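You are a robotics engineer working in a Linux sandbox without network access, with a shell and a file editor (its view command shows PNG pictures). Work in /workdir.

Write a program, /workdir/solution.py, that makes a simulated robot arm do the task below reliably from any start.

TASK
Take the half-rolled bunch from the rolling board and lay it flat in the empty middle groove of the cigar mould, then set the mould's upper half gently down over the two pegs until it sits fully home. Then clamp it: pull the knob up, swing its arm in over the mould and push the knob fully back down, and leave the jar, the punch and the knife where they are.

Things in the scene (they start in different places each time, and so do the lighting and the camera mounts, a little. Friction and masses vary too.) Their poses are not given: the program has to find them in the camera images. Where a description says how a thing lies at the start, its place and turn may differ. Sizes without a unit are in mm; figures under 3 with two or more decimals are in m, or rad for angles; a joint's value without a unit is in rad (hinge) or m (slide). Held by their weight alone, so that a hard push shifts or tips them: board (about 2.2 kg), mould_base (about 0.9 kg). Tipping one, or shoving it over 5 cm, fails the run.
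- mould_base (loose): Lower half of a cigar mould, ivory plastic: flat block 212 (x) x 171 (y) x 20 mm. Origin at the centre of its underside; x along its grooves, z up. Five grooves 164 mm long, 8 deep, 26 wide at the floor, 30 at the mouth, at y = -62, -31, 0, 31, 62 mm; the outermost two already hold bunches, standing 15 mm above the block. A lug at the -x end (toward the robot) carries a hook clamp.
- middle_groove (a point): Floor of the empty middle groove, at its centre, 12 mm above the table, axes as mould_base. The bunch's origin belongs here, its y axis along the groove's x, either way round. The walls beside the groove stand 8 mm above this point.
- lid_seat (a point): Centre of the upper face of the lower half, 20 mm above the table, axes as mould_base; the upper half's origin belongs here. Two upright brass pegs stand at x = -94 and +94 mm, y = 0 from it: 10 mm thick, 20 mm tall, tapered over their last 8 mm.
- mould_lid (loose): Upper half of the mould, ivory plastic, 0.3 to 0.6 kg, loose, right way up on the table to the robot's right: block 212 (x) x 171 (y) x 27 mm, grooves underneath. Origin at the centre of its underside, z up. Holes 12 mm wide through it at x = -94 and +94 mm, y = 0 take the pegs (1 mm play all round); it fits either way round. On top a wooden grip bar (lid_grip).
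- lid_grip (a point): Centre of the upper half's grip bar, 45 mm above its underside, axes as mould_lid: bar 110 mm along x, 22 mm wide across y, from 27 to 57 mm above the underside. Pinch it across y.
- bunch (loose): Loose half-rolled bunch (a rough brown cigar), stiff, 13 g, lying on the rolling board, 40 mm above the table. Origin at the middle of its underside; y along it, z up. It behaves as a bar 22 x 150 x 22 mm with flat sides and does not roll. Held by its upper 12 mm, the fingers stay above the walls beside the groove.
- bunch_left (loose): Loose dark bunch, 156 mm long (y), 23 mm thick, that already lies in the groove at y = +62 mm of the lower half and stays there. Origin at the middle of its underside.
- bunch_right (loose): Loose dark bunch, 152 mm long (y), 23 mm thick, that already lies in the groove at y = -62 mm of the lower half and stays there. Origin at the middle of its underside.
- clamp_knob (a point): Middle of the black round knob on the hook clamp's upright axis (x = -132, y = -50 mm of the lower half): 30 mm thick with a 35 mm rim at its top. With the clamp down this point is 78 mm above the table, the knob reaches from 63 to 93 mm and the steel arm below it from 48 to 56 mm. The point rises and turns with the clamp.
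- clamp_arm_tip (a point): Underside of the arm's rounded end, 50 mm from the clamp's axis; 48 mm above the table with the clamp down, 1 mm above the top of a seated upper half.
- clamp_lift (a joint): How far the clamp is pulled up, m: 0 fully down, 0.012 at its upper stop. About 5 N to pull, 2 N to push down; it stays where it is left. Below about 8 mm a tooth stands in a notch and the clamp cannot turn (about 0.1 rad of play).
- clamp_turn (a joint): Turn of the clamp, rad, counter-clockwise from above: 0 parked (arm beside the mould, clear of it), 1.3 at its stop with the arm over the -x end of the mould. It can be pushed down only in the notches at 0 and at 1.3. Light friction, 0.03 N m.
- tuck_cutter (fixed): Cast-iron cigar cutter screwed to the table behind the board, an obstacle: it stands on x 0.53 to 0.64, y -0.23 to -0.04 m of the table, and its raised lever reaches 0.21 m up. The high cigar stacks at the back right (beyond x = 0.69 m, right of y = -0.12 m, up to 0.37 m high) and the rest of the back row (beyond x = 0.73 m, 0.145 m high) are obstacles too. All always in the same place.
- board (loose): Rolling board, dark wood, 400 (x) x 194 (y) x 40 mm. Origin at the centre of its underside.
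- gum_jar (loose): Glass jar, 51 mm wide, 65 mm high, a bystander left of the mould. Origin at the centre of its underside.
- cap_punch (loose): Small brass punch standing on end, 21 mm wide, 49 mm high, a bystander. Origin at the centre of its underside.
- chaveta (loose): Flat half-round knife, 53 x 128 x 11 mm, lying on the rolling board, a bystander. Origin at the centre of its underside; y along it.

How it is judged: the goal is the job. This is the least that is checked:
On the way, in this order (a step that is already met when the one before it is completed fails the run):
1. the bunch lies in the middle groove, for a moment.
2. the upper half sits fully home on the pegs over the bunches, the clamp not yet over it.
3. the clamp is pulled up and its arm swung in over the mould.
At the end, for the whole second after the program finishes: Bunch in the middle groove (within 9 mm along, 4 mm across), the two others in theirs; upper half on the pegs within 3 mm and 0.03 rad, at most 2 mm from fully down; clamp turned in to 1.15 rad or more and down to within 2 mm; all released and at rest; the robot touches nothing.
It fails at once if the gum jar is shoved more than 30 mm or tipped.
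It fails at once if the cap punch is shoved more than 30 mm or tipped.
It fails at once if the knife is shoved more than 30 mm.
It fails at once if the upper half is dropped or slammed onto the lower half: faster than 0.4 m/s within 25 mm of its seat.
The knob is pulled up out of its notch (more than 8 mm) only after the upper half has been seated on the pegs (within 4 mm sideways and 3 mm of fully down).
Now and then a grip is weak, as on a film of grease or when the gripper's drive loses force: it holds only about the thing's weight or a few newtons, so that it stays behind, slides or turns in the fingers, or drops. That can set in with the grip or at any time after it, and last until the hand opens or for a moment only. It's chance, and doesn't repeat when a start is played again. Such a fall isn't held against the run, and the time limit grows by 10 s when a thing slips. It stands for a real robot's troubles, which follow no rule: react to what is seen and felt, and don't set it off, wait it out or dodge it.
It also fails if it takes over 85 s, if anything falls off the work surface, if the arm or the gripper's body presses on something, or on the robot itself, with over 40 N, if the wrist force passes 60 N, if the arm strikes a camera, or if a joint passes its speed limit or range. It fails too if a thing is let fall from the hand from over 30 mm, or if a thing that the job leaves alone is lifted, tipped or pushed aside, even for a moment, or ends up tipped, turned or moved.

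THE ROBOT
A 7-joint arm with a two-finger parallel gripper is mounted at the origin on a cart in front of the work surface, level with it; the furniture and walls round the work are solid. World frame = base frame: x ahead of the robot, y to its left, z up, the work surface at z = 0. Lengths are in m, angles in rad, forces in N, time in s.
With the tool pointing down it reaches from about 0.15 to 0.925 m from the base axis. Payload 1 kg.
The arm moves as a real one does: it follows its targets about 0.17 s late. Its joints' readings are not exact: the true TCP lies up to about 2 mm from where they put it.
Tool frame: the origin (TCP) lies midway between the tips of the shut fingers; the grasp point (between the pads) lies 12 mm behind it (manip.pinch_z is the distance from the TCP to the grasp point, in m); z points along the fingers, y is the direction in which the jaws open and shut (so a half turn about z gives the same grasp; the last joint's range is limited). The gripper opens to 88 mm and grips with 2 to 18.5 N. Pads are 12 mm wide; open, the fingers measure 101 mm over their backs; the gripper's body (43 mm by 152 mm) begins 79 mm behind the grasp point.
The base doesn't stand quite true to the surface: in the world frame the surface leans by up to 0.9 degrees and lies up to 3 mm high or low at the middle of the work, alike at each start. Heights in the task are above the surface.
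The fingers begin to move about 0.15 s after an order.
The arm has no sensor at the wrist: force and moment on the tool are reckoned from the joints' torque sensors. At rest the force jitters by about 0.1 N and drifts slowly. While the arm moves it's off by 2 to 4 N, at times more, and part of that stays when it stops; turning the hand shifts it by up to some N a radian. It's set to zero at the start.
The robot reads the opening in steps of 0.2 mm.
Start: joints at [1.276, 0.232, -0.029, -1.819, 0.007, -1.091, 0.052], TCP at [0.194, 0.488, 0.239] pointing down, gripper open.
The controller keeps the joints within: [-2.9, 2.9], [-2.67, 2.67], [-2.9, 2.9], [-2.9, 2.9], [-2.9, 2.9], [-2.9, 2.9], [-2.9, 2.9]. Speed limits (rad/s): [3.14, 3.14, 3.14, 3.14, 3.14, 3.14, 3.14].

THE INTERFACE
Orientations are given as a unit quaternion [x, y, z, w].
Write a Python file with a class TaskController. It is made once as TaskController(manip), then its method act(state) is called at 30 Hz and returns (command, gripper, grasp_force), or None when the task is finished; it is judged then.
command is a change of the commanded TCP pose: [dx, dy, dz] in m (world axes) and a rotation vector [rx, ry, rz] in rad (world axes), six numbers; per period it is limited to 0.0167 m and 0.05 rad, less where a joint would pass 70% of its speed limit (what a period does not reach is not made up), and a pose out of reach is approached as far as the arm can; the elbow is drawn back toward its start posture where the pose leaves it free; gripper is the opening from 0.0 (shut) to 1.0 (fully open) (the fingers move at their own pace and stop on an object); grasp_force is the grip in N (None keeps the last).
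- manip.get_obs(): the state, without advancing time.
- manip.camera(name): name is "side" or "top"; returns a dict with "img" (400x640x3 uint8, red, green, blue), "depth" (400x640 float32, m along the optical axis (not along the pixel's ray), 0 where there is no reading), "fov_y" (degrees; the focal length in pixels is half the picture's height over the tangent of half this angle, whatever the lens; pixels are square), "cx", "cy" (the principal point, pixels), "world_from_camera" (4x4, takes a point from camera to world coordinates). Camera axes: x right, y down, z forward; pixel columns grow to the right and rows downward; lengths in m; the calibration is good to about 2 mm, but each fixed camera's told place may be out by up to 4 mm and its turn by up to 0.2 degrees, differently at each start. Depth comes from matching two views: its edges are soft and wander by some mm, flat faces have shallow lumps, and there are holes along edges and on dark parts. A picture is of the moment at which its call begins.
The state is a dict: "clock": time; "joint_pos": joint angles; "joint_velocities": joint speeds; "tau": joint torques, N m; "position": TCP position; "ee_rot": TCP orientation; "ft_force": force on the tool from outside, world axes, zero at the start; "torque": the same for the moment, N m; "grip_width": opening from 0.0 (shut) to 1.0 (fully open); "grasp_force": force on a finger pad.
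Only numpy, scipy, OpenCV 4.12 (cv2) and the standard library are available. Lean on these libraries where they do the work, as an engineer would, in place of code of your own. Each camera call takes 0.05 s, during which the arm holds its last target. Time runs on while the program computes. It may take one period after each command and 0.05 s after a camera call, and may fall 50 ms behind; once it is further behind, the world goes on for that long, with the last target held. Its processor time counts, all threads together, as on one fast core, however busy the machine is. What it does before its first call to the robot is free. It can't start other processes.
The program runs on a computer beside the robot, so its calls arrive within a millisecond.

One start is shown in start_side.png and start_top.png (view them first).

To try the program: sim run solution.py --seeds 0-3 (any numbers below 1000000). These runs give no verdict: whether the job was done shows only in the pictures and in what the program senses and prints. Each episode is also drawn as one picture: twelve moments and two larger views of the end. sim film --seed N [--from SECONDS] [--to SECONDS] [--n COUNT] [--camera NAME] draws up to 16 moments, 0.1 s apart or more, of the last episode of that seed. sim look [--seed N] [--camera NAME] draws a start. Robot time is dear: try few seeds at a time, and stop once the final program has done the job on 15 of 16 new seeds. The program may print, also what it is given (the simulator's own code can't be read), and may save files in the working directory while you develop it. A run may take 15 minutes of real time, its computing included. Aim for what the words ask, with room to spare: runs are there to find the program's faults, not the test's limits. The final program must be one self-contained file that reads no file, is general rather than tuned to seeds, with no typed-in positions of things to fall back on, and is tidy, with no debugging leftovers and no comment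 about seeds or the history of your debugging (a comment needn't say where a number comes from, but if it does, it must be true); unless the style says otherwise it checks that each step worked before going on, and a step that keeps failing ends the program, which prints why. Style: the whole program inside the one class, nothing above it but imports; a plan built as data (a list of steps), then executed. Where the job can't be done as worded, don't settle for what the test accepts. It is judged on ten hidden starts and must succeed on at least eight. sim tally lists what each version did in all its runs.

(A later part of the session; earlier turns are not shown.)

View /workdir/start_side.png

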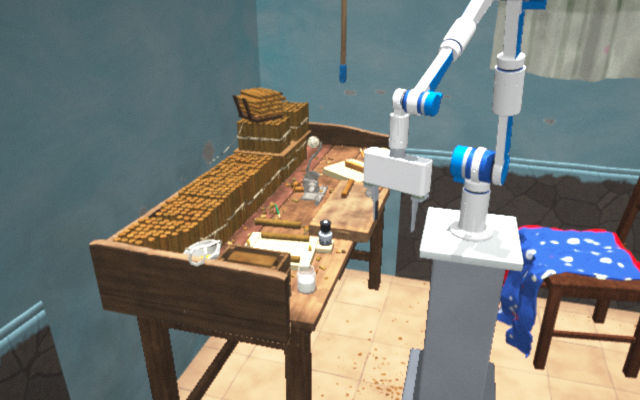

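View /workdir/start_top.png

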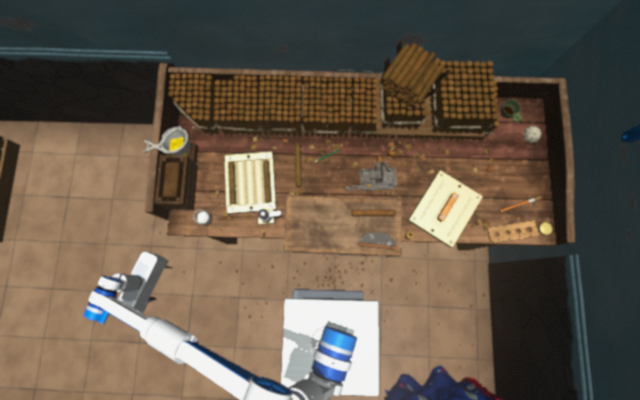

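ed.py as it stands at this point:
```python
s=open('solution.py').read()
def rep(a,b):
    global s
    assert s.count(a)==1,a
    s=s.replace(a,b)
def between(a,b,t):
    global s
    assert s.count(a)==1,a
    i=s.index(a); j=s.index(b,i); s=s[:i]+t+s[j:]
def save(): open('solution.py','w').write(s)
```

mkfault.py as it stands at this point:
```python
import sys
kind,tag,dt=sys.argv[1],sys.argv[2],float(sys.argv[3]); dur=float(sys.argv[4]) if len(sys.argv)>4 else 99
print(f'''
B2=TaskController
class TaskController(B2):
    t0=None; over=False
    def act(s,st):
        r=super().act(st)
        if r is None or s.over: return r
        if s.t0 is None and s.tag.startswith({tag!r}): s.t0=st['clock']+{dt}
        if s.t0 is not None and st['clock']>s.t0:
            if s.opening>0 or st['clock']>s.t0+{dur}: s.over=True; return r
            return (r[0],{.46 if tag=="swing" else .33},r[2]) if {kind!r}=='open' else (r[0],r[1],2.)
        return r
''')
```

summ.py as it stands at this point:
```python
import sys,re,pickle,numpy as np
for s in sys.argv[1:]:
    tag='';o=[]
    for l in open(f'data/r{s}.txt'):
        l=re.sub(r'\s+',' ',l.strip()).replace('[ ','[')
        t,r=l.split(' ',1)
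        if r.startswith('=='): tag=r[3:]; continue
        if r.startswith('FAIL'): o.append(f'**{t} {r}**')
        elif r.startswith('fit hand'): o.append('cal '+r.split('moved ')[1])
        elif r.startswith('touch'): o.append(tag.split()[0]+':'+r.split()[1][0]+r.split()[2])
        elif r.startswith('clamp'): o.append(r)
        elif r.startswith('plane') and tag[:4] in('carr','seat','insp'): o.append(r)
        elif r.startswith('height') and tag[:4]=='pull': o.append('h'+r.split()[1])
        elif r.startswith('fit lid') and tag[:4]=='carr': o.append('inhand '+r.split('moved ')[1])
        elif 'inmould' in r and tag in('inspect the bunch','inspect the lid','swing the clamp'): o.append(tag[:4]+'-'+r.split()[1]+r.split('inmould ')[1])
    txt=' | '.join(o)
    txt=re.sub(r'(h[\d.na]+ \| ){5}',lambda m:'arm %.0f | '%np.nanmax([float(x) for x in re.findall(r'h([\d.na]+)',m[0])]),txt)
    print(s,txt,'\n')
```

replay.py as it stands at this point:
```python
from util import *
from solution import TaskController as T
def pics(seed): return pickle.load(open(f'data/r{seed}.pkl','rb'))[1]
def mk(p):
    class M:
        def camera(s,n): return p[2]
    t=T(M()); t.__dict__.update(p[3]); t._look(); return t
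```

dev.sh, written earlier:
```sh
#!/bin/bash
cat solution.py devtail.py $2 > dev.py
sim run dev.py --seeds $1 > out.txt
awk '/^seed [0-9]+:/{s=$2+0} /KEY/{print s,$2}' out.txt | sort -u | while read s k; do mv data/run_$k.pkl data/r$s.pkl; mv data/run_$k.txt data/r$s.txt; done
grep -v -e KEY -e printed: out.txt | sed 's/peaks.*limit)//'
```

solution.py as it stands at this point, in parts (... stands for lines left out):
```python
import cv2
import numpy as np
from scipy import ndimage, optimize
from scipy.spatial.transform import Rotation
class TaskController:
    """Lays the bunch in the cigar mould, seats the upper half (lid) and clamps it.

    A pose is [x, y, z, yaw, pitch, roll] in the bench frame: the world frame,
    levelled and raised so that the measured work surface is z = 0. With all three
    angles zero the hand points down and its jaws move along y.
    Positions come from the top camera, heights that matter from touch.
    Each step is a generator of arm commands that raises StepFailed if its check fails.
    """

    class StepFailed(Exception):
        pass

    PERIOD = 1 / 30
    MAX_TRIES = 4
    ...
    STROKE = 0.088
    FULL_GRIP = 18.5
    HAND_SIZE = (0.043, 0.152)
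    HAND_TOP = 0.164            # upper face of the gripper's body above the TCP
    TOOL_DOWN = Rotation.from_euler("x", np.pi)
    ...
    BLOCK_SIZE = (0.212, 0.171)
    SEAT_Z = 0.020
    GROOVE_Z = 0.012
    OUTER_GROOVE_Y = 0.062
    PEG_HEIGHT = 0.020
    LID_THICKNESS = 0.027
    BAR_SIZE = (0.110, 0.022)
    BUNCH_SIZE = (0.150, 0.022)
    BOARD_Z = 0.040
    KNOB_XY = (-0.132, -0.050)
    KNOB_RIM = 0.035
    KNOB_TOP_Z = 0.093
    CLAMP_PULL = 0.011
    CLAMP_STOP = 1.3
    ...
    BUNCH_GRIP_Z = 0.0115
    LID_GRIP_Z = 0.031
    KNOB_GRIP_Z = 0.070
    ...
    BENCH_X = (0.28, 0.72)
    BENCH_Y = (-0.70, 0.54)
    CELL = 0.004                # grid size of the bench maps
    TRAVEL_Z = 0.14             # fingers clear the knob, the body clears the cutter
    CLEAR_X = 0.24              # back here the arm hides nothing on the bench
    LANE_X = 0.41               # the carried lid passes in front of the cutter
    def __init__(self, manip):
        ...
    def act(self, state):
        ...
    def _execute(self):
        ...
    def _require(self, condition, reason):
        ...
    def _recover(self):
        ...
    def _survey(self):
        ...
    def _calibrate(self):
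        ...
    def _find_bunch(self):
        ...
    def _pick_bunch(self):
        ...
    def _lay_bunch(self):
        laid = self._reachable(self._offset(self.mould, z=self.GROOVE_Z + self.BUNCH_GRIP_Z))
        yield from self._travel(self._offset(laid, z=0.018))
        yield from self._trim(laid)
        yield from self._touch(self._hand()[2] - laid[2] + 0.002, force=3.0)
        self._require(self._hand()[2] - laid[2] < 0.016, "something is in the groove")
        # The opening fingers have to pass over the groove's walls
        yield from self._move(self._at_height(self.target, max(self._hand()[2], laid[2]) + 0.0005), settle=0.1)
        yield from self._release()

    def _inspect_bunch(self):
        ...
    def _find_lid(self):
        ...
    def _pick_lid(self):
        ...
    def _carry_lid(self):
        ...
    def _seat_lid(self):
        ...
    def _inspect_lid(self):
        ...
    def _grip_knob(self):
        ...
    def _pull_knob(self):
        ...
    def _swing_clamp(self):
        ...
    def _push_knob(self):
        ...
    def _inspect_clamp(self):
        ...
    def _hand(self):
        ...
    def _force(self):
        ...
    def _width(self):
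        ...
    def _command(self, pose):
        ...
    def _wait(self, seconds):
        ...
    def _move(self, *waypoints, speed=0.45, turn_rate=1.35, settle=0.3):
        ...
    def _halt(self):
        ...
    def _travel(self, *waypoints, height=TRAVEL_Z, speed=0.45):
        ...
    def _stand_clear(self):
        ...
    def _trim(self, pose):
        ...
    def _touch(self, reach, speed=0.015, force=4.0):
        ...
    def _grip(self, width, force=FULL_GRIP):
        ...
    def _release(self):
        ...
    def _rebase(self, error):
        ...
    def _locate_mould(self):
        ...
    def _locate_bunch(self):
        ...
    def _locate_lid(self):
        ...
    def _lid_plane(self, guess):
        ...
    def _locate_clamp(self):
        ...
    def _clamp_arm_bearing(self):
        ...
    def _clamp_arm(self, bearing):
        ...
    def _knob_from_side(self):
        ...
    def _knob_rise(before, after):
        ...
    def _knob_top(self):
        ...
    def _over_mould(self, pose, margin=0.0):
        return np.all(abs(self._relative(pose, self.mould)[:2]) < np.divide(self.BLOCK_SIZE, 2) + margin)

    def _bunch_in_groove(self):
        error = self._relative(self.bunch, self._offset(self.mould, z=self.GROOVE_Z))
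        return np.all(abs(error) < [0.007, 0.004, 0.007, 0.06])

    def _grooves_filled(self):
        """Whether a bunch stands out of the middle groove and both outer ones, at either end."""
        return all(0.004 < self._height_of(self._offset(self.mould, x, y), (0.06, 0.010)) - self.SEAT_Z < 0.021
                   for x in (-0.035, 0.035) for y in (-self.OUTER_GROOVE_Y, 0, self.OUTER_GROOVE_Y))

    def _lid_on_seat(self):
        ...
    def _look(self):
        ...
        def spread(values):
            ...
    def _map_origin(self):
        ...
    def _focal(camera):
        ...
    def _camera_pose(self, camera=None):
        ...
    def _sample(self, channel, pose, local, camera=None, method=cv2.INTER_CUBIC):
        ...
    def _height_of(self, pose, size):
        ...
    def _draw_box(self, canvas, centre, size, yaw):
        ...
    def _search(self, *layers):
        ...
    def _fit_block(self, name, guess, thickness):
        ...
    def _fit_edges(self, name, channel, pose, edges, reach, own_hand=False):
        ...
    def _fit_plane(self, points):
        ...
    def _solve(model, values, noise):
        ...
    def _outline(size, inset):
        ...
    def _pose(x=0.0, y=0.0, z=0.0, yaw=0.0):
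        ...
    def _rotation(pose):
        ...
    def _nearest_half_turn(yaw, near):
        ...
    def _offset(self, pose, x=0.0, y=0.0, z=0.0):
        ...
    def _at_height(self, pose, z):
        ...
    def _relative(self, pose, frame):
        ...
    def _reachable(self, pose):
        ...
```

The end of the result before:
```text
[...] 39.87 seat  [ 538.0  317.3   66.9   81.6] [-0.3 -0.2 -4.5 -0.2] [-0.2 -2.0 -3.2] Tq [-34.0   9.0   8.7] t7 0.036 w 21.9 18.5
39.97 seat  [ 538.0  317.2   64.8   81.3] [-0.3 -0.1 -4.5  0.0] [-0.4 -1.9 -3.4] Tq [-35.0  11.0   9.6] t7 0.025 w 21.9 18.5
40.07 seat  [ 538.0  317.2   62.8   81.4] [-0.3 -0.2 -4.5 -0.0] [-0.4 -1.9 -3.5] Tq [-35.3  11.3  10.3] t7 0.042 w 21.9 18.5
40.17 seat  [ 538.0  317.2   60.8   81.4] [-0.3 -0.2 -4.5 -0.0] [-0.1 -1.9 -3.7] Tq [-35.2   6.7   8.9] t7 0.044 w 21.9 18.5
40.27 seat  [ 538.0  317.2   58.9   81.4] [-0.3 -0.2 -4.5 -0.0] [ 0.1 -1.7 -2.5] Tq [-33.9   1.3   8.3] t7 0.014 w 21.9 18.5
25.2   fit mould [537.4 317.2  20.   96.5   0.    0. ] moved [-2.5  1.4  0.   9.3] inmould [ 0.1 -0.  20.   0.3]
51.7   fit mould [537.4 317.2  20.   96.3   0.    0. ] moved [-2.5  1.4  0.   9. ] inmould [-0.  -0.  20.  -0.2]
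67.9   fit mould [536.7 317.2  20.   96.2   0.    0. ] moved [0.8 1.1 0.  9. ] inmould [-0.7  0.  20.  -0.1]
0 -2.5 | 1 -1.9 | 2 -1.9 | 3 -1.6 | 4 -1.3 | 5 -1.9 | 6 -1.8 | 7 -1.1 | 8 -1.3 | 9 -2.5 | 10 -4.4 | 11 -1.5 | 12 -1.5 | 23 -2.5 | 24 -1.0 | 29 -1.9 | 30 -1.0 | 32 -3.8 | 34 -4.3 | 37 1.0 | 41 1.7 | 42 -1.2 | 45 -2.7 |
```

```bash
cd /workdir; python3 - <<'E'
from ed import *
rep('< 0.016, "something is in the groove")','< 0.0045, "it does not reach the groove\'s floor")')
rep("[0.007, 0.004, 0.007, 0.06]","[0.007, 0.0032, 0.006, 0.06]")
save()
E
f(){ s=$1; shift; python3 mkfault.py "$@" > x_f.py; echo "## $@"; ./dev.sh $s x_f.py; python3 summ.py $s; }
f 41 open lay 1.35 .25; f 41 open lay 1.22 .25; grep -m3 'fit bunch' data/r41.txt; awk 'length>115{print FILENAME": "FNR": "length}' solution.py; sed -n 108,345p solution.py
```

```text
## open lay 1.35 .25
seed 41: ran (74.74 s, 1.68 s of it while the program computed)
  : {'wrist_N': 16.96, 'joint_speed': 0.49}
    12.8 s: could not lay the bunch: it slipped out of the fingers
    22.7 s: could not lay the bunch: it does not reach the groove's floor
    Done: the bunch is in the mould, the lid seated and the clamp closed.
seed 41 drawn, picture: /workdir/pics/film_68_41.png
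1 run
41 cal [-1.9 1.1 0. 0. ] | pick:T33.7 | pick:T28.1 | lay:T29.4 | **22.7 FAIL it does not reach the groove's floor** | lay:T57.0 | pick:T40.0 | lay:T24.0 | insp-mould[0. 0. 20. -0.2] | insp-bunch[0.5 0.9 24.7 1.6] | pick:T28.4 | plane [-6.2 1.4 117.2] | inhand [-0.3 0.4 0. 2.5] | seat:T51.7 | plane [7. -2.1 47.4] | insp-lid[-0.6 0.4 47.4 -0.6] | clamp 0.0 0.00 | clamp-rise 0.01 | swin-lid[1. 1.1 47.2 -2.8] | clamp 11.0 1.31 | push:T92.6 | plane [-3.3 -5.1 47.2] | clamp 0.0 1.31 

## open lay 1.22 .25
seed 41: ran (49.02 s, 1.53 s of it while the program computed)
  : {'wrist_N': 16.33, 'joint_speed': 0.49}
    12.7 s: could not lay the bunch: it slipped out of the fingers
    Done: the bunch is in the mould, the lid seated and the clamp closed.
seed 41 drawn, picture: /workdir/pics/film_69_41.png
1 run
41 cal [-1.9 1.1 -0. 0. ] | pick:T33.7 | insp-mould[0. 0. 20. 0.] | insp-bunch[6.4 2.9 27.7 -2.1] | pick:T28.4 | plane [-6.8 9.2 117.1] | inhand [-0.3 0.3 0. 3.4] | seat:T54.4 | plane [14.1 10.5 50.9] | plane [-0.7 -2.5 47.3] | insp-lid[-0.7 0. 47.3 0.5] | clamp 0.0 0.00 | clamp-rise 0.01 | swin-lid[0.4 0.7 47.5 -1.4] | clamp 11.0 1.32 | push:T92.6 | plane [-1.2 -7.9 47.6] | clamp 0.0 1.33 

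4.6   fit bunch [  419.6    16.9    51.3 -1095.4     0.      0. ] moved [-4.6  1.7  0.  39. ] 
15.0   fit bunch [543.5 320.8  27.7  94.2   0.    0. ] moved [-0.4  0.8  0.   6.9] inmould [ 6.4  2.9 27.7 -2.1]
15.0   fit bunch [543.5 320.8  27.7  94.2   0.    0. ] moved [-0.4  0.8  0.   6.9] inmould [ 6.4  2.9 27.7 -2.1]
        if command is None:
            return None
        return command, self.opening / self.STROKE, self.grip_force

    # ------------------------------------------------------------------ execution

    def _execute(self):
        names = [name for name, _, _ in self.plan]
        failures = dict.fromkeys(names, 0)
        self.target = self._hand()
        index = 0
        while index < len(self.plan):
            name, action, fallback = self.plan[index]
            try:
                skip_to = yield from action()
                index = names.index(skip_to) if skip_to else index + 1
            except self.StepFailed as reason:
                failures[name] += 1
                print(f"{self.state['clock']:.1f} s: could not {name}: {reason}")
                yield from self._recover()
                if failures[name] == self.MAX_TRIES:
                    print(f"Stopped after {self.MAX_TRIES} tries to {name}: {reason}")
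                    return
                index = names.index(fallback)
        print("Done: the bunch is in the mould, the lid seated and the clamp closed.")

    def _require(self, condition, reason):
        if not condition:
            raise self.StepFailed(reason)

    def _recover(self):
        """Puts down whatever is still in the hand and opens it."""
        self.view = None
        self.mould_in_doubt = True
        if self.held_width is not None and self.refuge is not None:
            try:
                if np.linalg.norm((self.target - self.refuge)[:2]) > 0.01:
                    yield from self._move(self._at_height(self.target, self.TRAVEL_Z),
                                          self._at_height(self.refuge, self.TRAVEL_Z))
                yield from self._move(self._offset(self.refuge, z=0.030))
                yield from self._touch(0.040, speed=0.025, force=5.0)
            except self.StepFailed as reason:
                print(f"While putting it down: {reason}")
        if self.opening == 0:
            yield from self._release()

    # ---------------------------------------------------------------------- steps

    def _survey(self):
        """Levels the bench frame on the work surface and finds the mould."""
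        yield from self._wait(self.PERIOD)
        points = self._look()["points"]
        surface = points[(abs(points[:, 2]) < 0.02) & ~self.view["ivory"]][::8]
        self._require(len(surface) > 300, "the work surface is not in view")
        slope_x, slope_y, self.surface_z = self._fit_plane(surface)
        self.level = Rotation.from_rotvec([slope_y, -slope_x, 0])
        self.target = self._hand()
        self.view = None
        self._locate_mould()

    def _calibrate(self):
        """Shows the camera the back of the hand, square on, and removes the offset seen."""
        half_x, half_y = np.divide(self.HAND_SIZE, 2)
        eye = self._camera_pose()[1]
        shown = self._pose(self.mould[0], eye[1] + half_y, self.TRAVEL_Z - 0.02)
        shown[4] = np.arctan2(eye[0] - shown[0], eye[2] - shown[2])
        yield from self._move(shown, settle=0.5)
        image = self._look()["linear"]
        whiteness = image[..., 2] - 0.3 * image[..., 0]
        edges = [((side * half_x, 0.010 - half_y), (side * half_x, -0.045), (side, 0)) for side in (1, -1)]
        edges.append(((-0.010, -half_y), (0.010, -half_y), (0, -1)))
        known = self._offset(self._hand(), z=self.HAND_TOP)
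        error = (known - self._fit_edges("hand", whiteness, known, edges, reach=0.014, own_hand=True))[:3]
        ray = eye - known[:3]
        self.camera_shift += error - ray * error[2] / ray[2]

    def _find_bunch(self):
        yield from self._stand_clear()
        self._locate_mould()
        self._locate_bunch()
        if self._bunch_in_groove():
            return "inspect the bunch"

    def _pick_bunch(self):
        """Feels down beside the bunch for what it lies on, then grips its upper half."""
        astride = self._reachable(self.bunch)
        untouched = self.bunch_home is None
        self.opening = 0.046 if untouched else 0.026    # a fallen bunch may lie close to something
        above = self.BUNCH_SIZE[1] + 0.006
        yield from self._travel(self._offset(astride, z=above))
        for sideways in (0, 0.0015, -0.0015, 0.003, -0.003):
            if sideways:
                yield from self._move(self._offset(self.target, z=0.004),
                                      self._offset(astride, y=sideways, z=above), settle=0.2)
            self._require((yield from self._touch(above + 0.022, speed=0.018)), "felt nothing under it")
            height = self._relative(self._hand(), astride)[2]
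            if untouched or height < self.BUNCH_GRIP_Z + 0.004:
                break
        else:
            raise self.StepFailed("there is no room for the fingers beside it")
        if untouched:
            self._rebase(height)
            self.bunch_home = self._offset(astride, z=self.BUNCH_GRIP_Z)
            height = 0
        rise = np.clip(self.BUNCH_GRIP_Z - height, 0.001, self.BUNCH_GRIP_Z)
        yield from self._move(self._offset(self.target, z=rise), settle=0.15)
        self.refuge = self.bunch_home
        yield from self._grip(self.BUNCH_SIZE[1], force=14.0)
        yield from self._move(self._at_height(self.target, self.TRAVEL_Z), settle=0)

    def _lay_bunch(self):
        laid = self._reachable(self._offset(self.mould, z=self.GROOVE_Z + self.BUNCH_GRIP_Z))
        yield from self._travel(self._offset(laid, z=0.018))
        yield from self._trim(laid)
        yield from self._touch(self._hand()[2] - laid[2] + 0.002, force=3.0)
        self._require(self._hand()[2] - laid[2] < 0.0045, "it does not reach the groove's floor")
        # The opening fingers have to pass over the groove's walls
        yield from self._move(self._at_height(self.target, max(self._hand()[2], laid[2]) + 0.0005), settle=0.1)
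        yield from self._release()

    def _inspect_bunch(self):
        yield from self._stand_clear()
        self._locate_mould()
        self._locate_bunch()
        self._require(self._bunch_in_groove(), "it is not in the middle groove")
        self.parked_top, self.parked_bearing = self._knob_top(), self._clamp_arm_bearing()

    def _find_lid(self):
        yield from self._stand_clear()
        self._locate_lid()
        if self._lid_on_seat():
            return "inspect the lid"

    def _pick_lid(self):
        astride = self._reachable(self._offset(self.lid, z=self.LID_THICKNESS))
        self.opening = 0.050
        yield from self._travel(self._offset(astride, z=0.045), self._offset(astride, z=0.010))
        self._require((yield from self._touch(0.020)), "felt no lid beside the bar")
        yield from self._move(self._offset(self.target, z=self.LID_GRIP_Z - self.LID_THICKNESS),
                              settle=0.1)
        self.refuge = self.target.copy()
        yield from self._grip(self.BAR_SIZE[1])
        height = self.TRAVEL_Z if self._over_mould(self.lid, margin=0.15) else self.TRAVEL_Z - 0.02
        yield from self._move(self._at_height(self.target, height), speed=0.15, settle=0.1)

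    def _carry_lid(self):
        """Brings the lid over the board and measures there how it sits in the hand."""
        yaw = np.pi * np.round(self.target[3] / np.pi)
        station = self._pose(self.LANE_X, self._camera_pose()[1][1] + 0.025, self.target[2], yaw)
        yield from self._move(self._pose(self.LANE_X, *self.target[1:3], yaw), station,
                              speed=0.3, settle=0.5)
        self.refuge = self._at_height(station, self.BOARD_Z + self.LID_GRIP_Z)
        hand = self._hand()
        expected = self._offset(hand, z=-self.LID_GRIP_Z)
        seen = self._lid_plane(expected)
        self._require(abs(seen[2] - expected[2]) < 0.008 and not seen[4:].any(),
                      "it has slid or turned in the fingers")
        self.lid = self._fit_block("lid", expected, self.LID_THICKNESS)
        self.lid_in_hand = self._relative(self.lid, hand)
        if self.mould_in_doubt:         # otherwise keep the fit made without the lid's shadow
            self._locate_mould()
        self._require(self._grooves_filled(), "a bunch has left its groove")

    def _seat_lid(self):
        x, y, _, turn = self.lid_in_hand
        seated = self._offset(self.mould, z=self.SEAT_Z + self.LID_GRIP_Z)
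        seated[3] = self._nearest_half_turn(seated[3], self.target[3]) - turn
        seated = self._offset(seated, x=-x, y=-y)
        hover = self.PEG_HEIGHT + 0.014
        yield from self._travel(self._offset(seated, z=hover), height=self.TRAVEL_Z + 0.005, speed=0.25)
        yield from self._trim(seated)
        yield from self._touch(hover + 0.006, speed=0.02, force=9.0)
        if self._hand()[2] - seated[2] > 0.003:     # the lid is held up, or has slid in the fingers
            seen = self._lid_plane(self.mould)
            self._require(seen[2] - self.SEAT_Z < 0.004 and not seen[4:].any(), "it stops above its seat")
        yield from self._move(self._offset(self.target, z=0.0007), settle=0.15)     # stop pressing
        self.seating_hand = self._hand()
        yield from self._release()

    def _inspect_lid(self):
        yield from self._stand_clear()
        self._locate_lid()
        hand, self.seating_hand = self.seating_hand, None
        self._require(self._lid_on_seat(), "it does not lie flat on the pegs")
        if hand is not None:    # the jaws had centred the bar: an offset seen across it is the camera's
            self.camera_shift -= self._rotation(hand).apply([0, self._relative(self.lid, hand)[1], 0])
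            self.view = None

    def _grip_knob(self):
        yield from self._stand_clear()
        self._locate_clamp()
        grip = self._offset(self.mould, *self.KNOB_XY, self.KNOB_GRIP_Z + self.clamp_lift)
        grip[3] += self.clamp_turn - self.CLAMP_STOP    # the side camera looks between the fingers
        self.opening = 0.058
        self.refuge = None
        yield from self._travel(grip)
        yield from self._trim(grip)
        yield from self._grip(self.KNOB_RIM)

    def _pull_knob(self):
        before = self._knob_from_side()
        yield from self._move(self._offset(self.target, z=self.CLAMP_PULL - self.clamp_lift), speed=0.025)
        if self.clamp_turn < 0.3:                       # turned further, it is out of the notch anyway
            lift = self.clamp_lift + self._knob_rise(before, self._knob_from_side())
            self._require(lift > 0.0085, f"it came up only {lift * 1000:.0f} mm")

    def _swing_clamp(self):
        """Turns the knob, easing off the pull so that the mould's weight holds it in place."""
        eased = self._offset(self.target, z=-0.001)
        swung = eased + self._pose(yaw=self.CLAMP_STOP - 0.01 - self.clamp_turn)
        yield from self._move(eased, swung, turn_rate=1.0)
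        yield from self._release()
        yield from self._stand_clear()
        self._locate_clamp()
        self._require(self.clamp_turn > self.CLAMP_STOP - 0.1, "the arm is short of its stop")

    def _push_knob(self):
        """Presses on the knob with shut fingers, which also gauges its height."""
        down = self._reachable(self._offset(self.mould, *self.KNOB_XY, self.KNOB_TOP_Z))
        self.opening = 0.0
        yield from self._travel(self._offset(down, z=self.CLAMP_PULL + 0.006))
        self._require((yield from self._touch(self.CLAMP_PULL + 0.011, force=7.0)), "felt no stop")
        self._require(self._hand()[2] - down[2] < 0.004, "the tooth has missed its notch")

    def _inspect_clamp(self):
        yield from self._stand_clear()
        self._locate_clamp()
        self._require(self.clamp_turn > 1.15, "the arm is not over the mould")
        self._require(self.clamp_lift == 0, "the knob is still up")

    # --------------------------------------------------------------------- motion

    def _hand(self):
        """The measured hand pose, its yaw unwrapped to lie near the commanded one."""
        position = self.level.inv().apply(self.state["position"]) - [0, 0, self.surface_z]
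        turn = self.level.inv() * Rotation.from_quat(self.state["ee_rot"]) * self.TOOL_DOWN
        pose = np.r_[position, turn.as_euler("ZYX")]
        if self.target is not None:
```

```bash
cd /workdir; python3 - <<'E'
from ed import *
between("        error = self._relative(self.bunch,","    def _grooves_filled",'''        x, y, z, yaw = self._relative(self.bunch, self._offset(self.mould, z=self.GROOVE_Z))
        perched = np.hypot(y / 0.0035, z / 0.0055) > 1      # off centre and riding up a wall
        return abs(x) < 0.007 and abs(yaw) < 0.06 and not perched

''')
rep('''        slope_x, slope_y, self.surface_z = self._fit_plane(surface)
        self.level = Rotation.from_rotvec([slope_y, -slope_x, 0])
''','''        slope_x, slope_y, height = self._fit_plane(surface)
        self.level = self.level * Rotation.from_rotvec([slope_y, -slope_x, 0])
        self.surface_z += height
''')
rep("    Each step is a generator of arm commands that raises StepFailed if its check fails.\n","    Each step is a generator of arm commands. It raises StepFailed if its check fails,\n    and may return the name of a later step when the work up to there is already done.\n")
save()
E
cat > e12.py <<'E'
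from replay import *
tl=[]
for s in (0,3,4,6,7,8,9,10,11,12,20,23,24,29,30,32,34,37,42,45):
    P=[p for p in pics(s) if p[0]!='side']; a,b=[p[2]['img'][140:275,170:470].astype(int) for p in (P[0],P[-1])]
    im=cv2.resize((abs(a-b)*3+a//5).clip(0,255).astype('u1'),None,fx=1.6,fy=1.6); cv2.putText(im,str(s),(3,15),0,.5,(0,255,0)); tl.append(im)
cv2.imwrite('a.png',np.vstack([np.hstack(tl[i:i+4]) for i in range(0,20,4)]))
E
python3 e12.py; sim run solution.py --seeds 1000-1007 | sed 's/peaks.*limit)//' | grep -v printed:
```

View /workdir/a.png

```text
seed 1000: ran (50.85 s, 1.32 s of it while the program computed)
  : {'wrist_N': 14.87, 'joint_speed': 0.48}
    Done: the bunch is in the mould, the lid seated and the clamp closed.
seed 1001: ran (51.78 s, 1.12 s of it while the program computed)
  : {'wrist_N': 15.25, 'joint_speed': 0.59}
    Done: the bunch is in the mould, the lid seated and the clamp closed.
seed 1002: ran (52.53 s, 1.37 s of it while the program computed)
  : {'wrist_N': 16.17, 'joint_speed': 0.61}
    Done: the bunch is in the mould, the lid seated and the clamp closed.
seed 1003: ran (50.95 s, 1.28 s of it while the program computed)
  : {'wrist_N': 17.05, 'joint_speed': 0.57}
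    Done: the bunch is in the mould, the lid seated and the clamp closed.
seed 1004: ran (51.23 s, 1.33 s of it while the program computed)
  : {'wrist_N': 15.45, 'joint_speed': 0.5}
    Done: the bunch is in the mould, the lid seated and the clamp closed.
seed 1005: ran (49.91 s, 1.21 s of it while the program computed)
  : {'wrist_N': 17.74, 'joint_speed': 0.53}
    Done: the bunch is in the mould, the lid seated and the clamp closed.
seed 1006: ran (50.97 s, 1.37 s of it while the program computed)
  : {'wrist_N': 16.7, 'joint_speed': 0.41}
    Done: the bunch is in the mould, the lid seated and the clamp closed.
seed 1007: ran (51.54 s, 1.24 s of it while the program computed)
  : {'wrist_N': 14.67, 'joint_speed': 0.58}
    Done: the bunch is in the mould, the lid seated and the clamp closed.
seed 1000 drawn, picture: /workdir/pics/film_77_1000.png
seed 1001 drawn, picture: /workdir/pics/film_77_1001.png
seed 1002 drawn, picture: /workdir/pics/film_77_1002.png
seed 1003 drawn, picture: /workdir/pics/film_77_1003.png
seed 1004 drawn, picture: /workdir/pics/film_77_1004.png
seed 1005 drawn, picture: /workdir/pics/film_77_1005.png
seed 1006 drawn, picture: /workdir/pics/film_77_1006.png
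seed 1007 drawn, picture: /workdir/pics/film_77_1007.png
8 run
```

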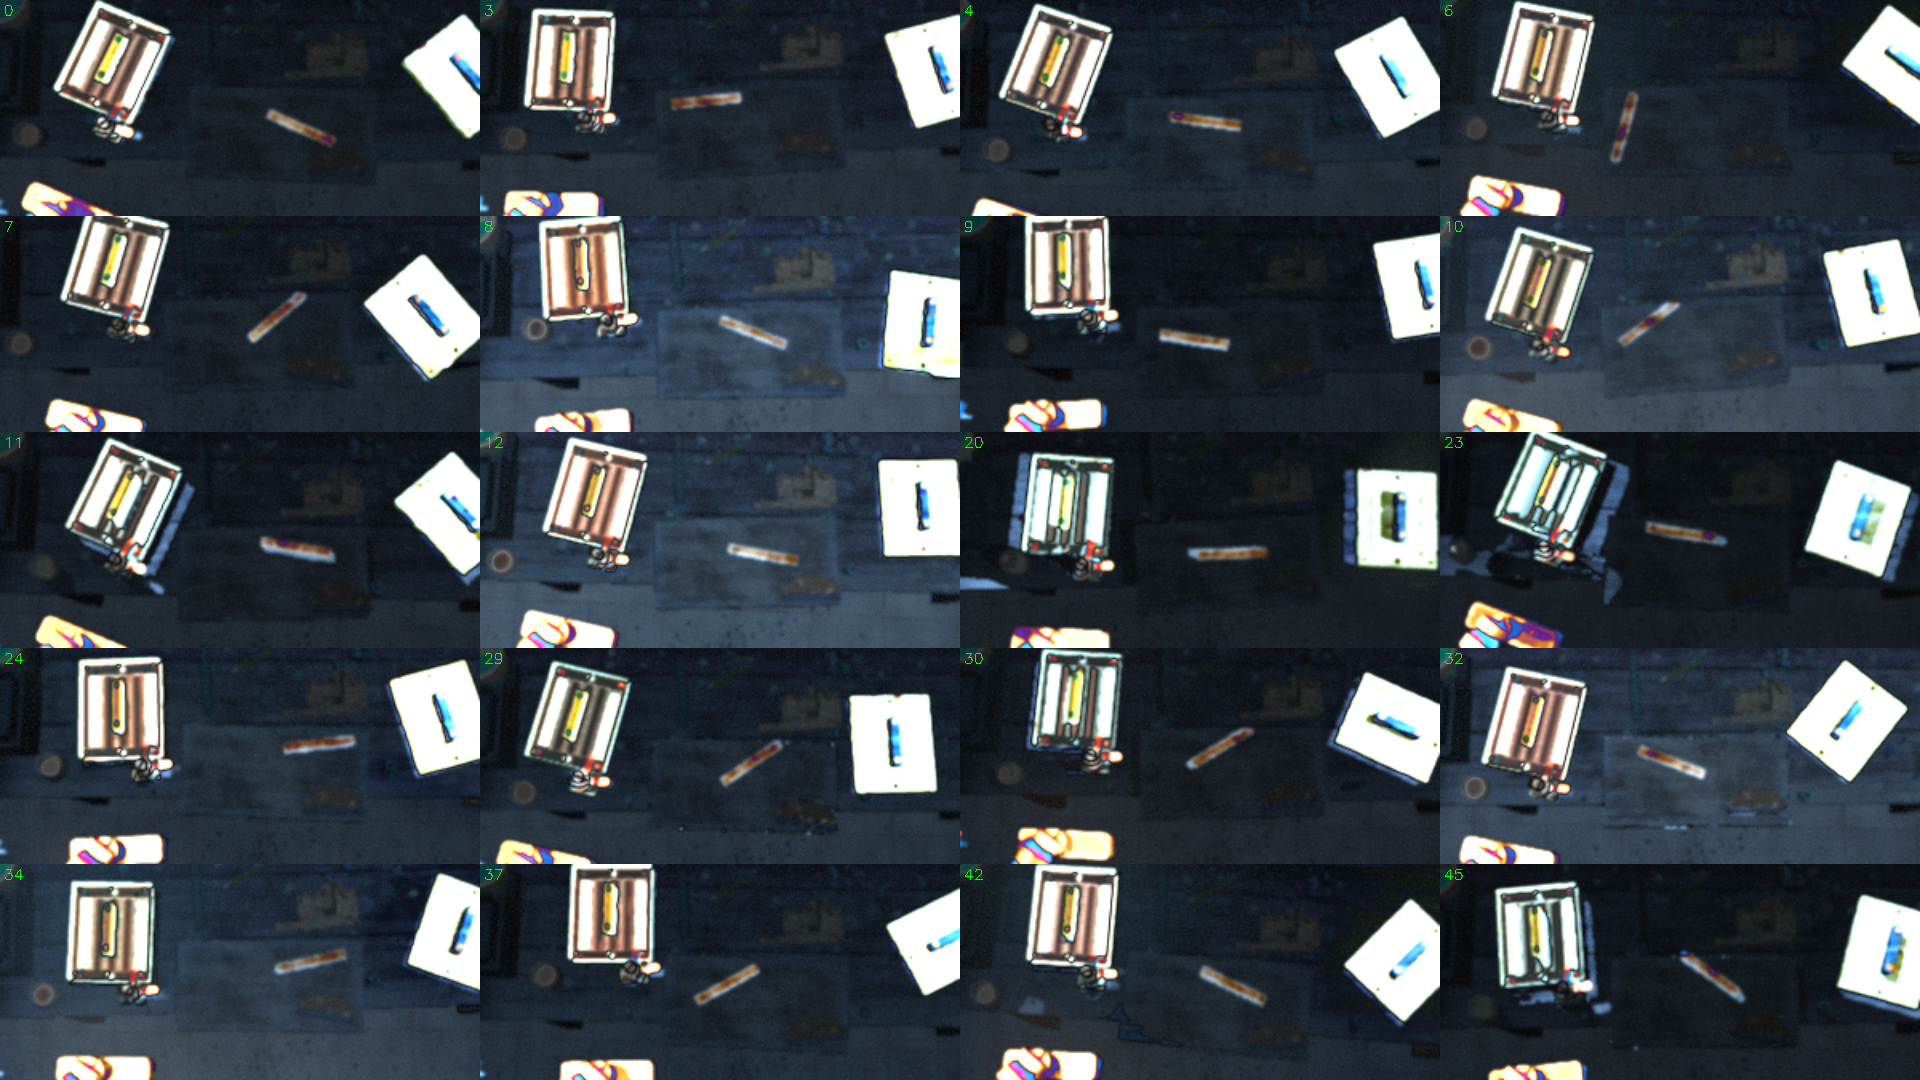

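```bash
cd /workdir; sim run solution.py --seeds 1008-1015 | sed 's/peaks.*limit)//' | grep -v -e printed: -e drawn; python3 - <<'E'
import cv2,glob,numpy as np
tl=[]
for s in range(1000,1016):
    im=cv2.imread(glob.glob(f'pics/film_*_{s}.png')[0])
    t=np.hstack([cv2.resize(im[815:965,130:440],None,fx=1.6,fy=1.6),cv2.resize(im[900:1020,790:940],None,fx=2,fy=2)[:,40:]])
    cv2.putText(t,str(s),(3,15),0,.5,(0,255,0)); tl.append(t)
tl+= [0*tl[0]]*2
cv2.imwrite('a.png',np.vstack([np.hstack(tl[i:i+3]) for i in range(0,18,3)]))
E
sim tally | tail -8; sed -n 1,8p solution.py; grep -n -i -E 'seed|debug|open\(|pickle' solution.py; python3 - <<'E'
import re
s=open('/workdir/solution.py').read()
print([n for n in set(re.findall(r'def (\w+)',s)+re.findall(r'^    ([A-Z_]+) =',s,re.M)) if len(re.findall(r'\b'+n+r'\b',s))<2], s.count('\n'))
E
```

View /workdir/a.png

```text
seed 1008: ran (50.53 s, 1.27 s of it while the program computed)
  : {'wrist_N': 14.56, 'joint_speed': 0.39}
    Done: the bunch is in the mould, the lid seated and the clamp closed.
seed 1009: ran (50.66 s, 1.16 s of it while the program computed)
  : {'wrist_N': 18.53, 'joint_speed': 0.52}
    Done: the bunch is in the mould, the lid seated and the clamp closed.
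seed 1010: ran (59.68 s, 1.39 s of it while the program computed)
  : {'wrist_N': 18.74, 'joint_speed': 0.4}
    26.0 s: could not carry the lid: it slipped out of the fingers
    Done: the bunch is in the mould, the lid seated and the clamp closed.
seed 1011: ran (51.54 s, 1.21 s of it while the program computed)
  : {'wrist_N': 14.62, 'joint_speed': 0.49}
    Done: the bunch is in the mould, the lid seated and the clamp closed.
seed 1012: ran (52.86 s, 1.39 s of it while the program computed)
  : {'wrist_N': 16.96, 'joint_speed': 0.56}
    Done: the bunch is in the mould, the lid seated and the clamp closed.
seed 1013: ran (50.71 s, 1.27 s of it while the program computed)
  : {'wrist_N': 14.51, 'joint_speed': 0.57}
    Done: the bunch is in the mould, the lid seated and the clamp closed.
seed 1014: ran (51.41 s, 1.18 s of it while the program computed)
  : {'wrist_N': 18.69, 'joint_speed': 0.36}
    Done: the bunch is in the mould, the lid seated and the clamp closed.
seed 1015: ran (52.93 s, 1.26 s of it while the program computed)
  : {'wrist_N': 14.83, 'joint_speed': 0.59}
    Done: the bunch is in the mould, the lid seated and the clamp closed.
8 run
version 17, dev.py: 1 runs, on seeds 29; peak wrist force 16 N, highest fall 27 mm, largest shift of a thing to be left alone 1 mm
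version 18, dev.py: 1 runs, on seeds 45; peak wrist force 14 N, highest fall 41 mm, largest shift of a thing to be left alone 0 mm
version 19, dev.py: 1 runs, on seeds 34; peak wrist force 15 N, highest fall 89 mm, largest shift of a thing to be left alone 0 mm
version 20, dev.py: 1 runs, on seeds 41; peak wrist force 17 N, highest fall 70 mm, largest shift of a thing to be left alone 0 mm
version 21, dev.py: 1 runs, on seeds 42; peak wrist force 16 N, highest fall 0 mm, largest shift of a thing to be left alone 0 mm
version 22, dev.py: 1 runs, on seeds 41; peak wrist force 17 N, highest fall 61 mm, largest shift of a thing to be left alone 0 mm
version 23, dev.py: 1 runs, on seeds 41; peak wrist force 16 N, highest fall 67 mm, largest shift of a thing to be left alone 0 mm
version 24, solution.py as it stands: 16 runs, on seeds 1000-1015; peak wrist force 19 N, highest fall 43 mm, largest shift of a thing to be left alone 2 mm
import cv2
import numpy as np
from scipy import ndimage, optimize
from scipy.spatial.transform import Rotation


class TaskController:
    """Lays the bunch in the cigar mould, seats the upper half (lid) and clamps it.
['__init__', 'act'] 758
```

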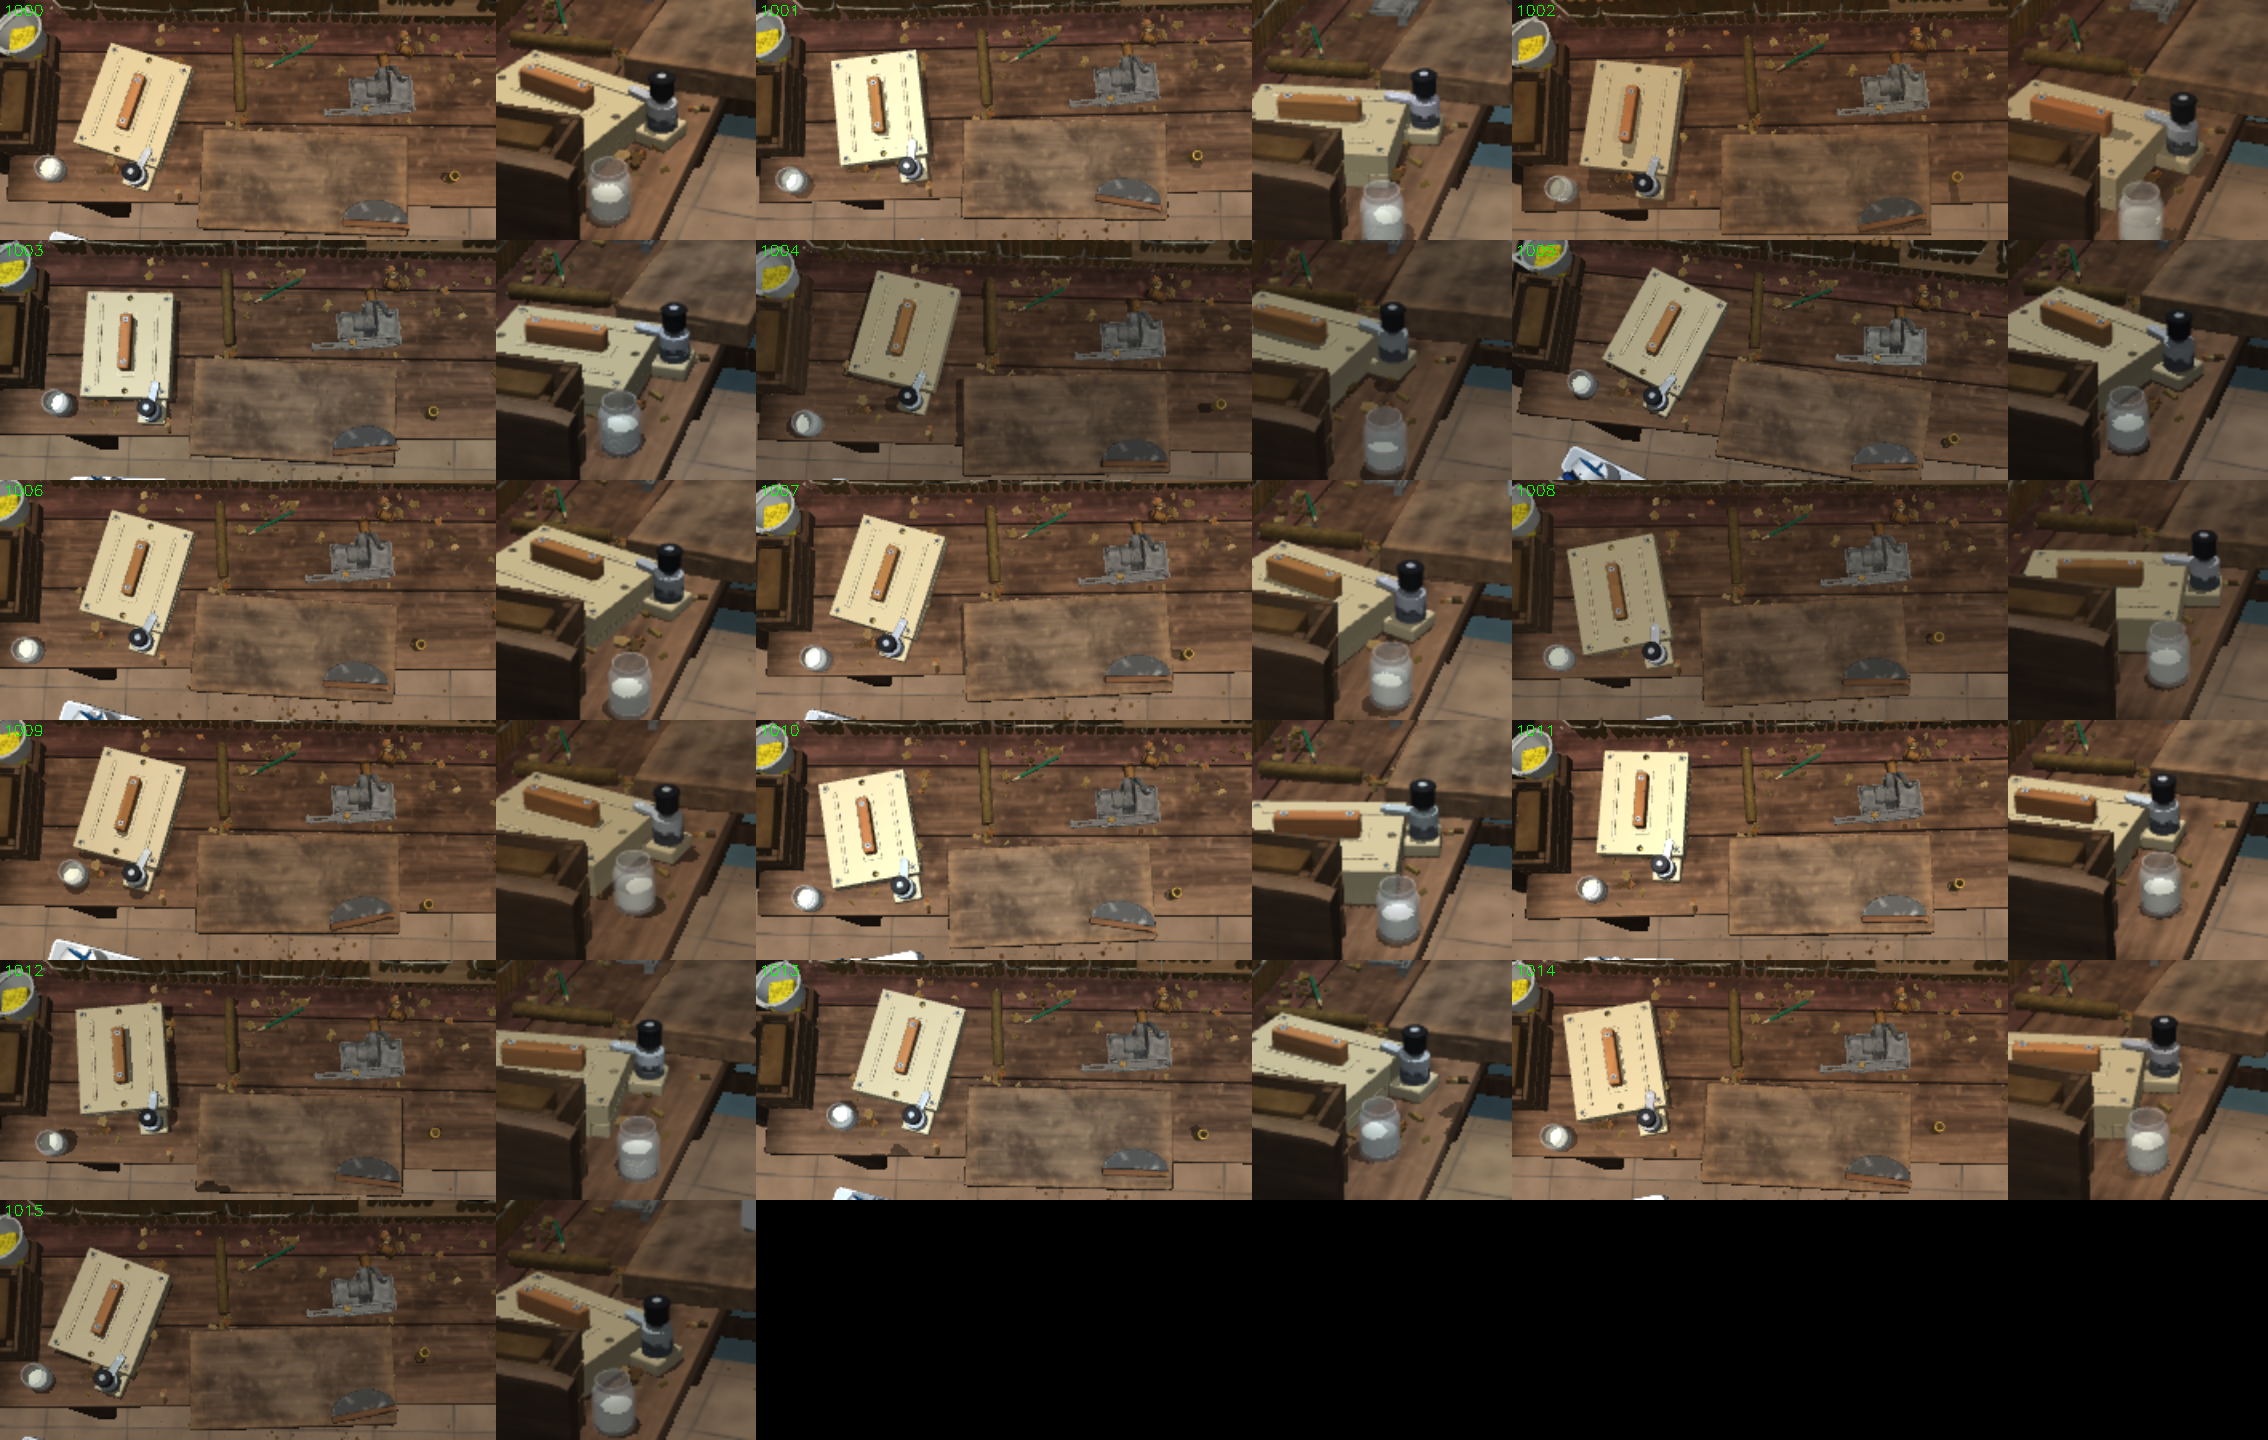

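```bash
cd /workdir; p=$(sim film --seed 1010 --from 24.8 --to 28.1 --n 12 --camera top | grep -o '/workdir/[^ ]*png'); cp $p a.png; sim tally | head -18 | cut -c1-200; mkdir -p dev; mv cap.py util.py v?.py e[0-9]*.py ed.py exp1.py dev.py devtail.py dev.sh off.py replay.py summ.py tr.py mkfault.py x_*.py out.txt top.png side.png data dev/; ls
```

View /workdir/a.png

```text
versions 1-12: 58 runs
version 13, dev.py: 1 runs, on seeds 34; peak wrist force 28 N, highest fall 72 mm, largest shift of a thing to be left alone 0 mm
version 14, dev.py: 1 runs, on seeds 41; peak wrist force 43 N, highest fall 70 mm, largest shift of a thing to be left alone 0 mm
version 15, dev.py: 1 runs, on seeds 32; peak wrist force 14 N, highest fall 33 mm, largest shift of a thing to be left alone 1 mm
version 16, dev.py: 1 runs, on seeds 37; peak wrist force 14 N, highest fall 0 mm, largest shift of a thing to be left alone 0 mm
version 17, dev.py: 1 runs, on seeds 29; peak wrist force 16 N, highest fall 27 mm, largest shift of a thing to be left alone 1 mm
version 18, dev.py: 1 runs, on seeds 45; peak wrist force 14 N, highest fall 41 mm, largest shift of a thing to be left alone 0 mm
version 19, dev.py: 1 runs, on seeds 34; peak wrist force 15 N, highest fall 89 mm, largest shift of a thing to be left alone 0 mm
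version 20, dev.py: 1 runs, on seeds 41; peak wrist force 17 N, highest fall 70 mm, largest shift of a thing to be left alone 0 mm
version 21, dev.py: 1 runs, on seeds 42; peak wrist force 16 N, highest fall 0 mm, largest shift of a thing to be left alone 0 mm
version 22, dev.py: 1 runs, on seeds 41; peak wrist force 17 N, highest fall 61 mm, largest shift of a thing to be left alone 0 mm
version 23, dev.py: 1 runs, on seeds 41; peak wrist force 16 N, highest fall 67 mm, largest shift of a thing to be left alone 0 mm
version 24, solution.py as it stands: 16 runs, on seeds 1000-1015; peak wrist force 19 N, highest fall 43 mm, largest shift of a thing to be left alone 2 mm
a.png
dev
pics
solution.py
start_side.png
start_top.png
```

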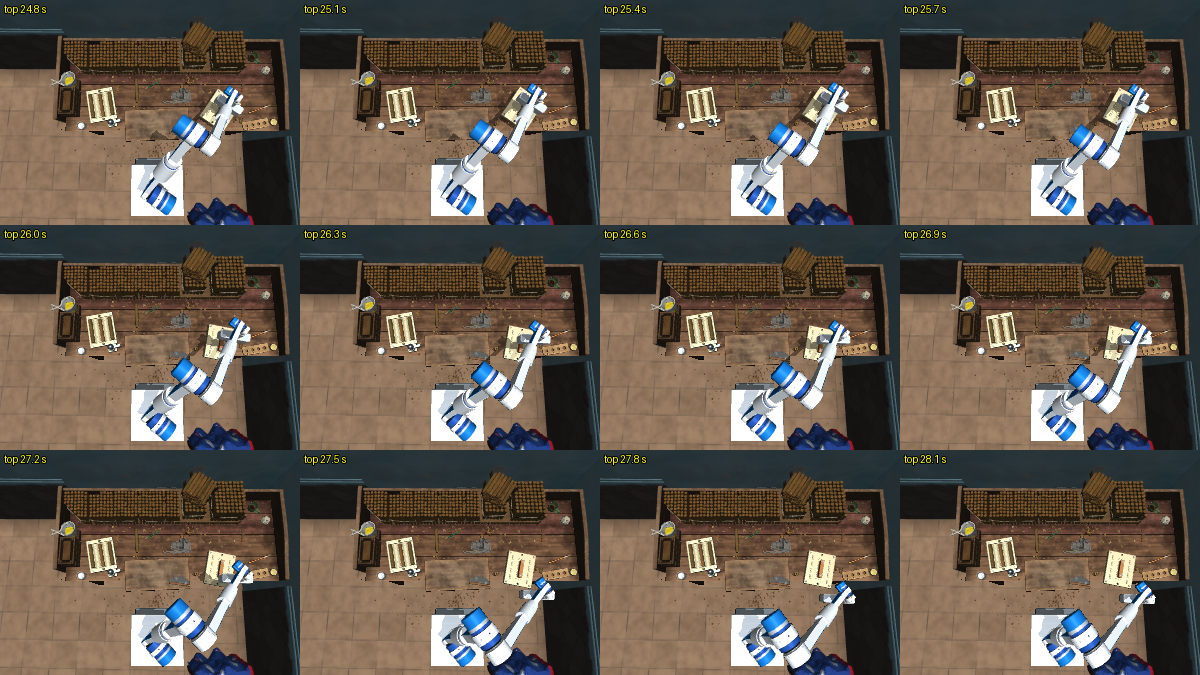

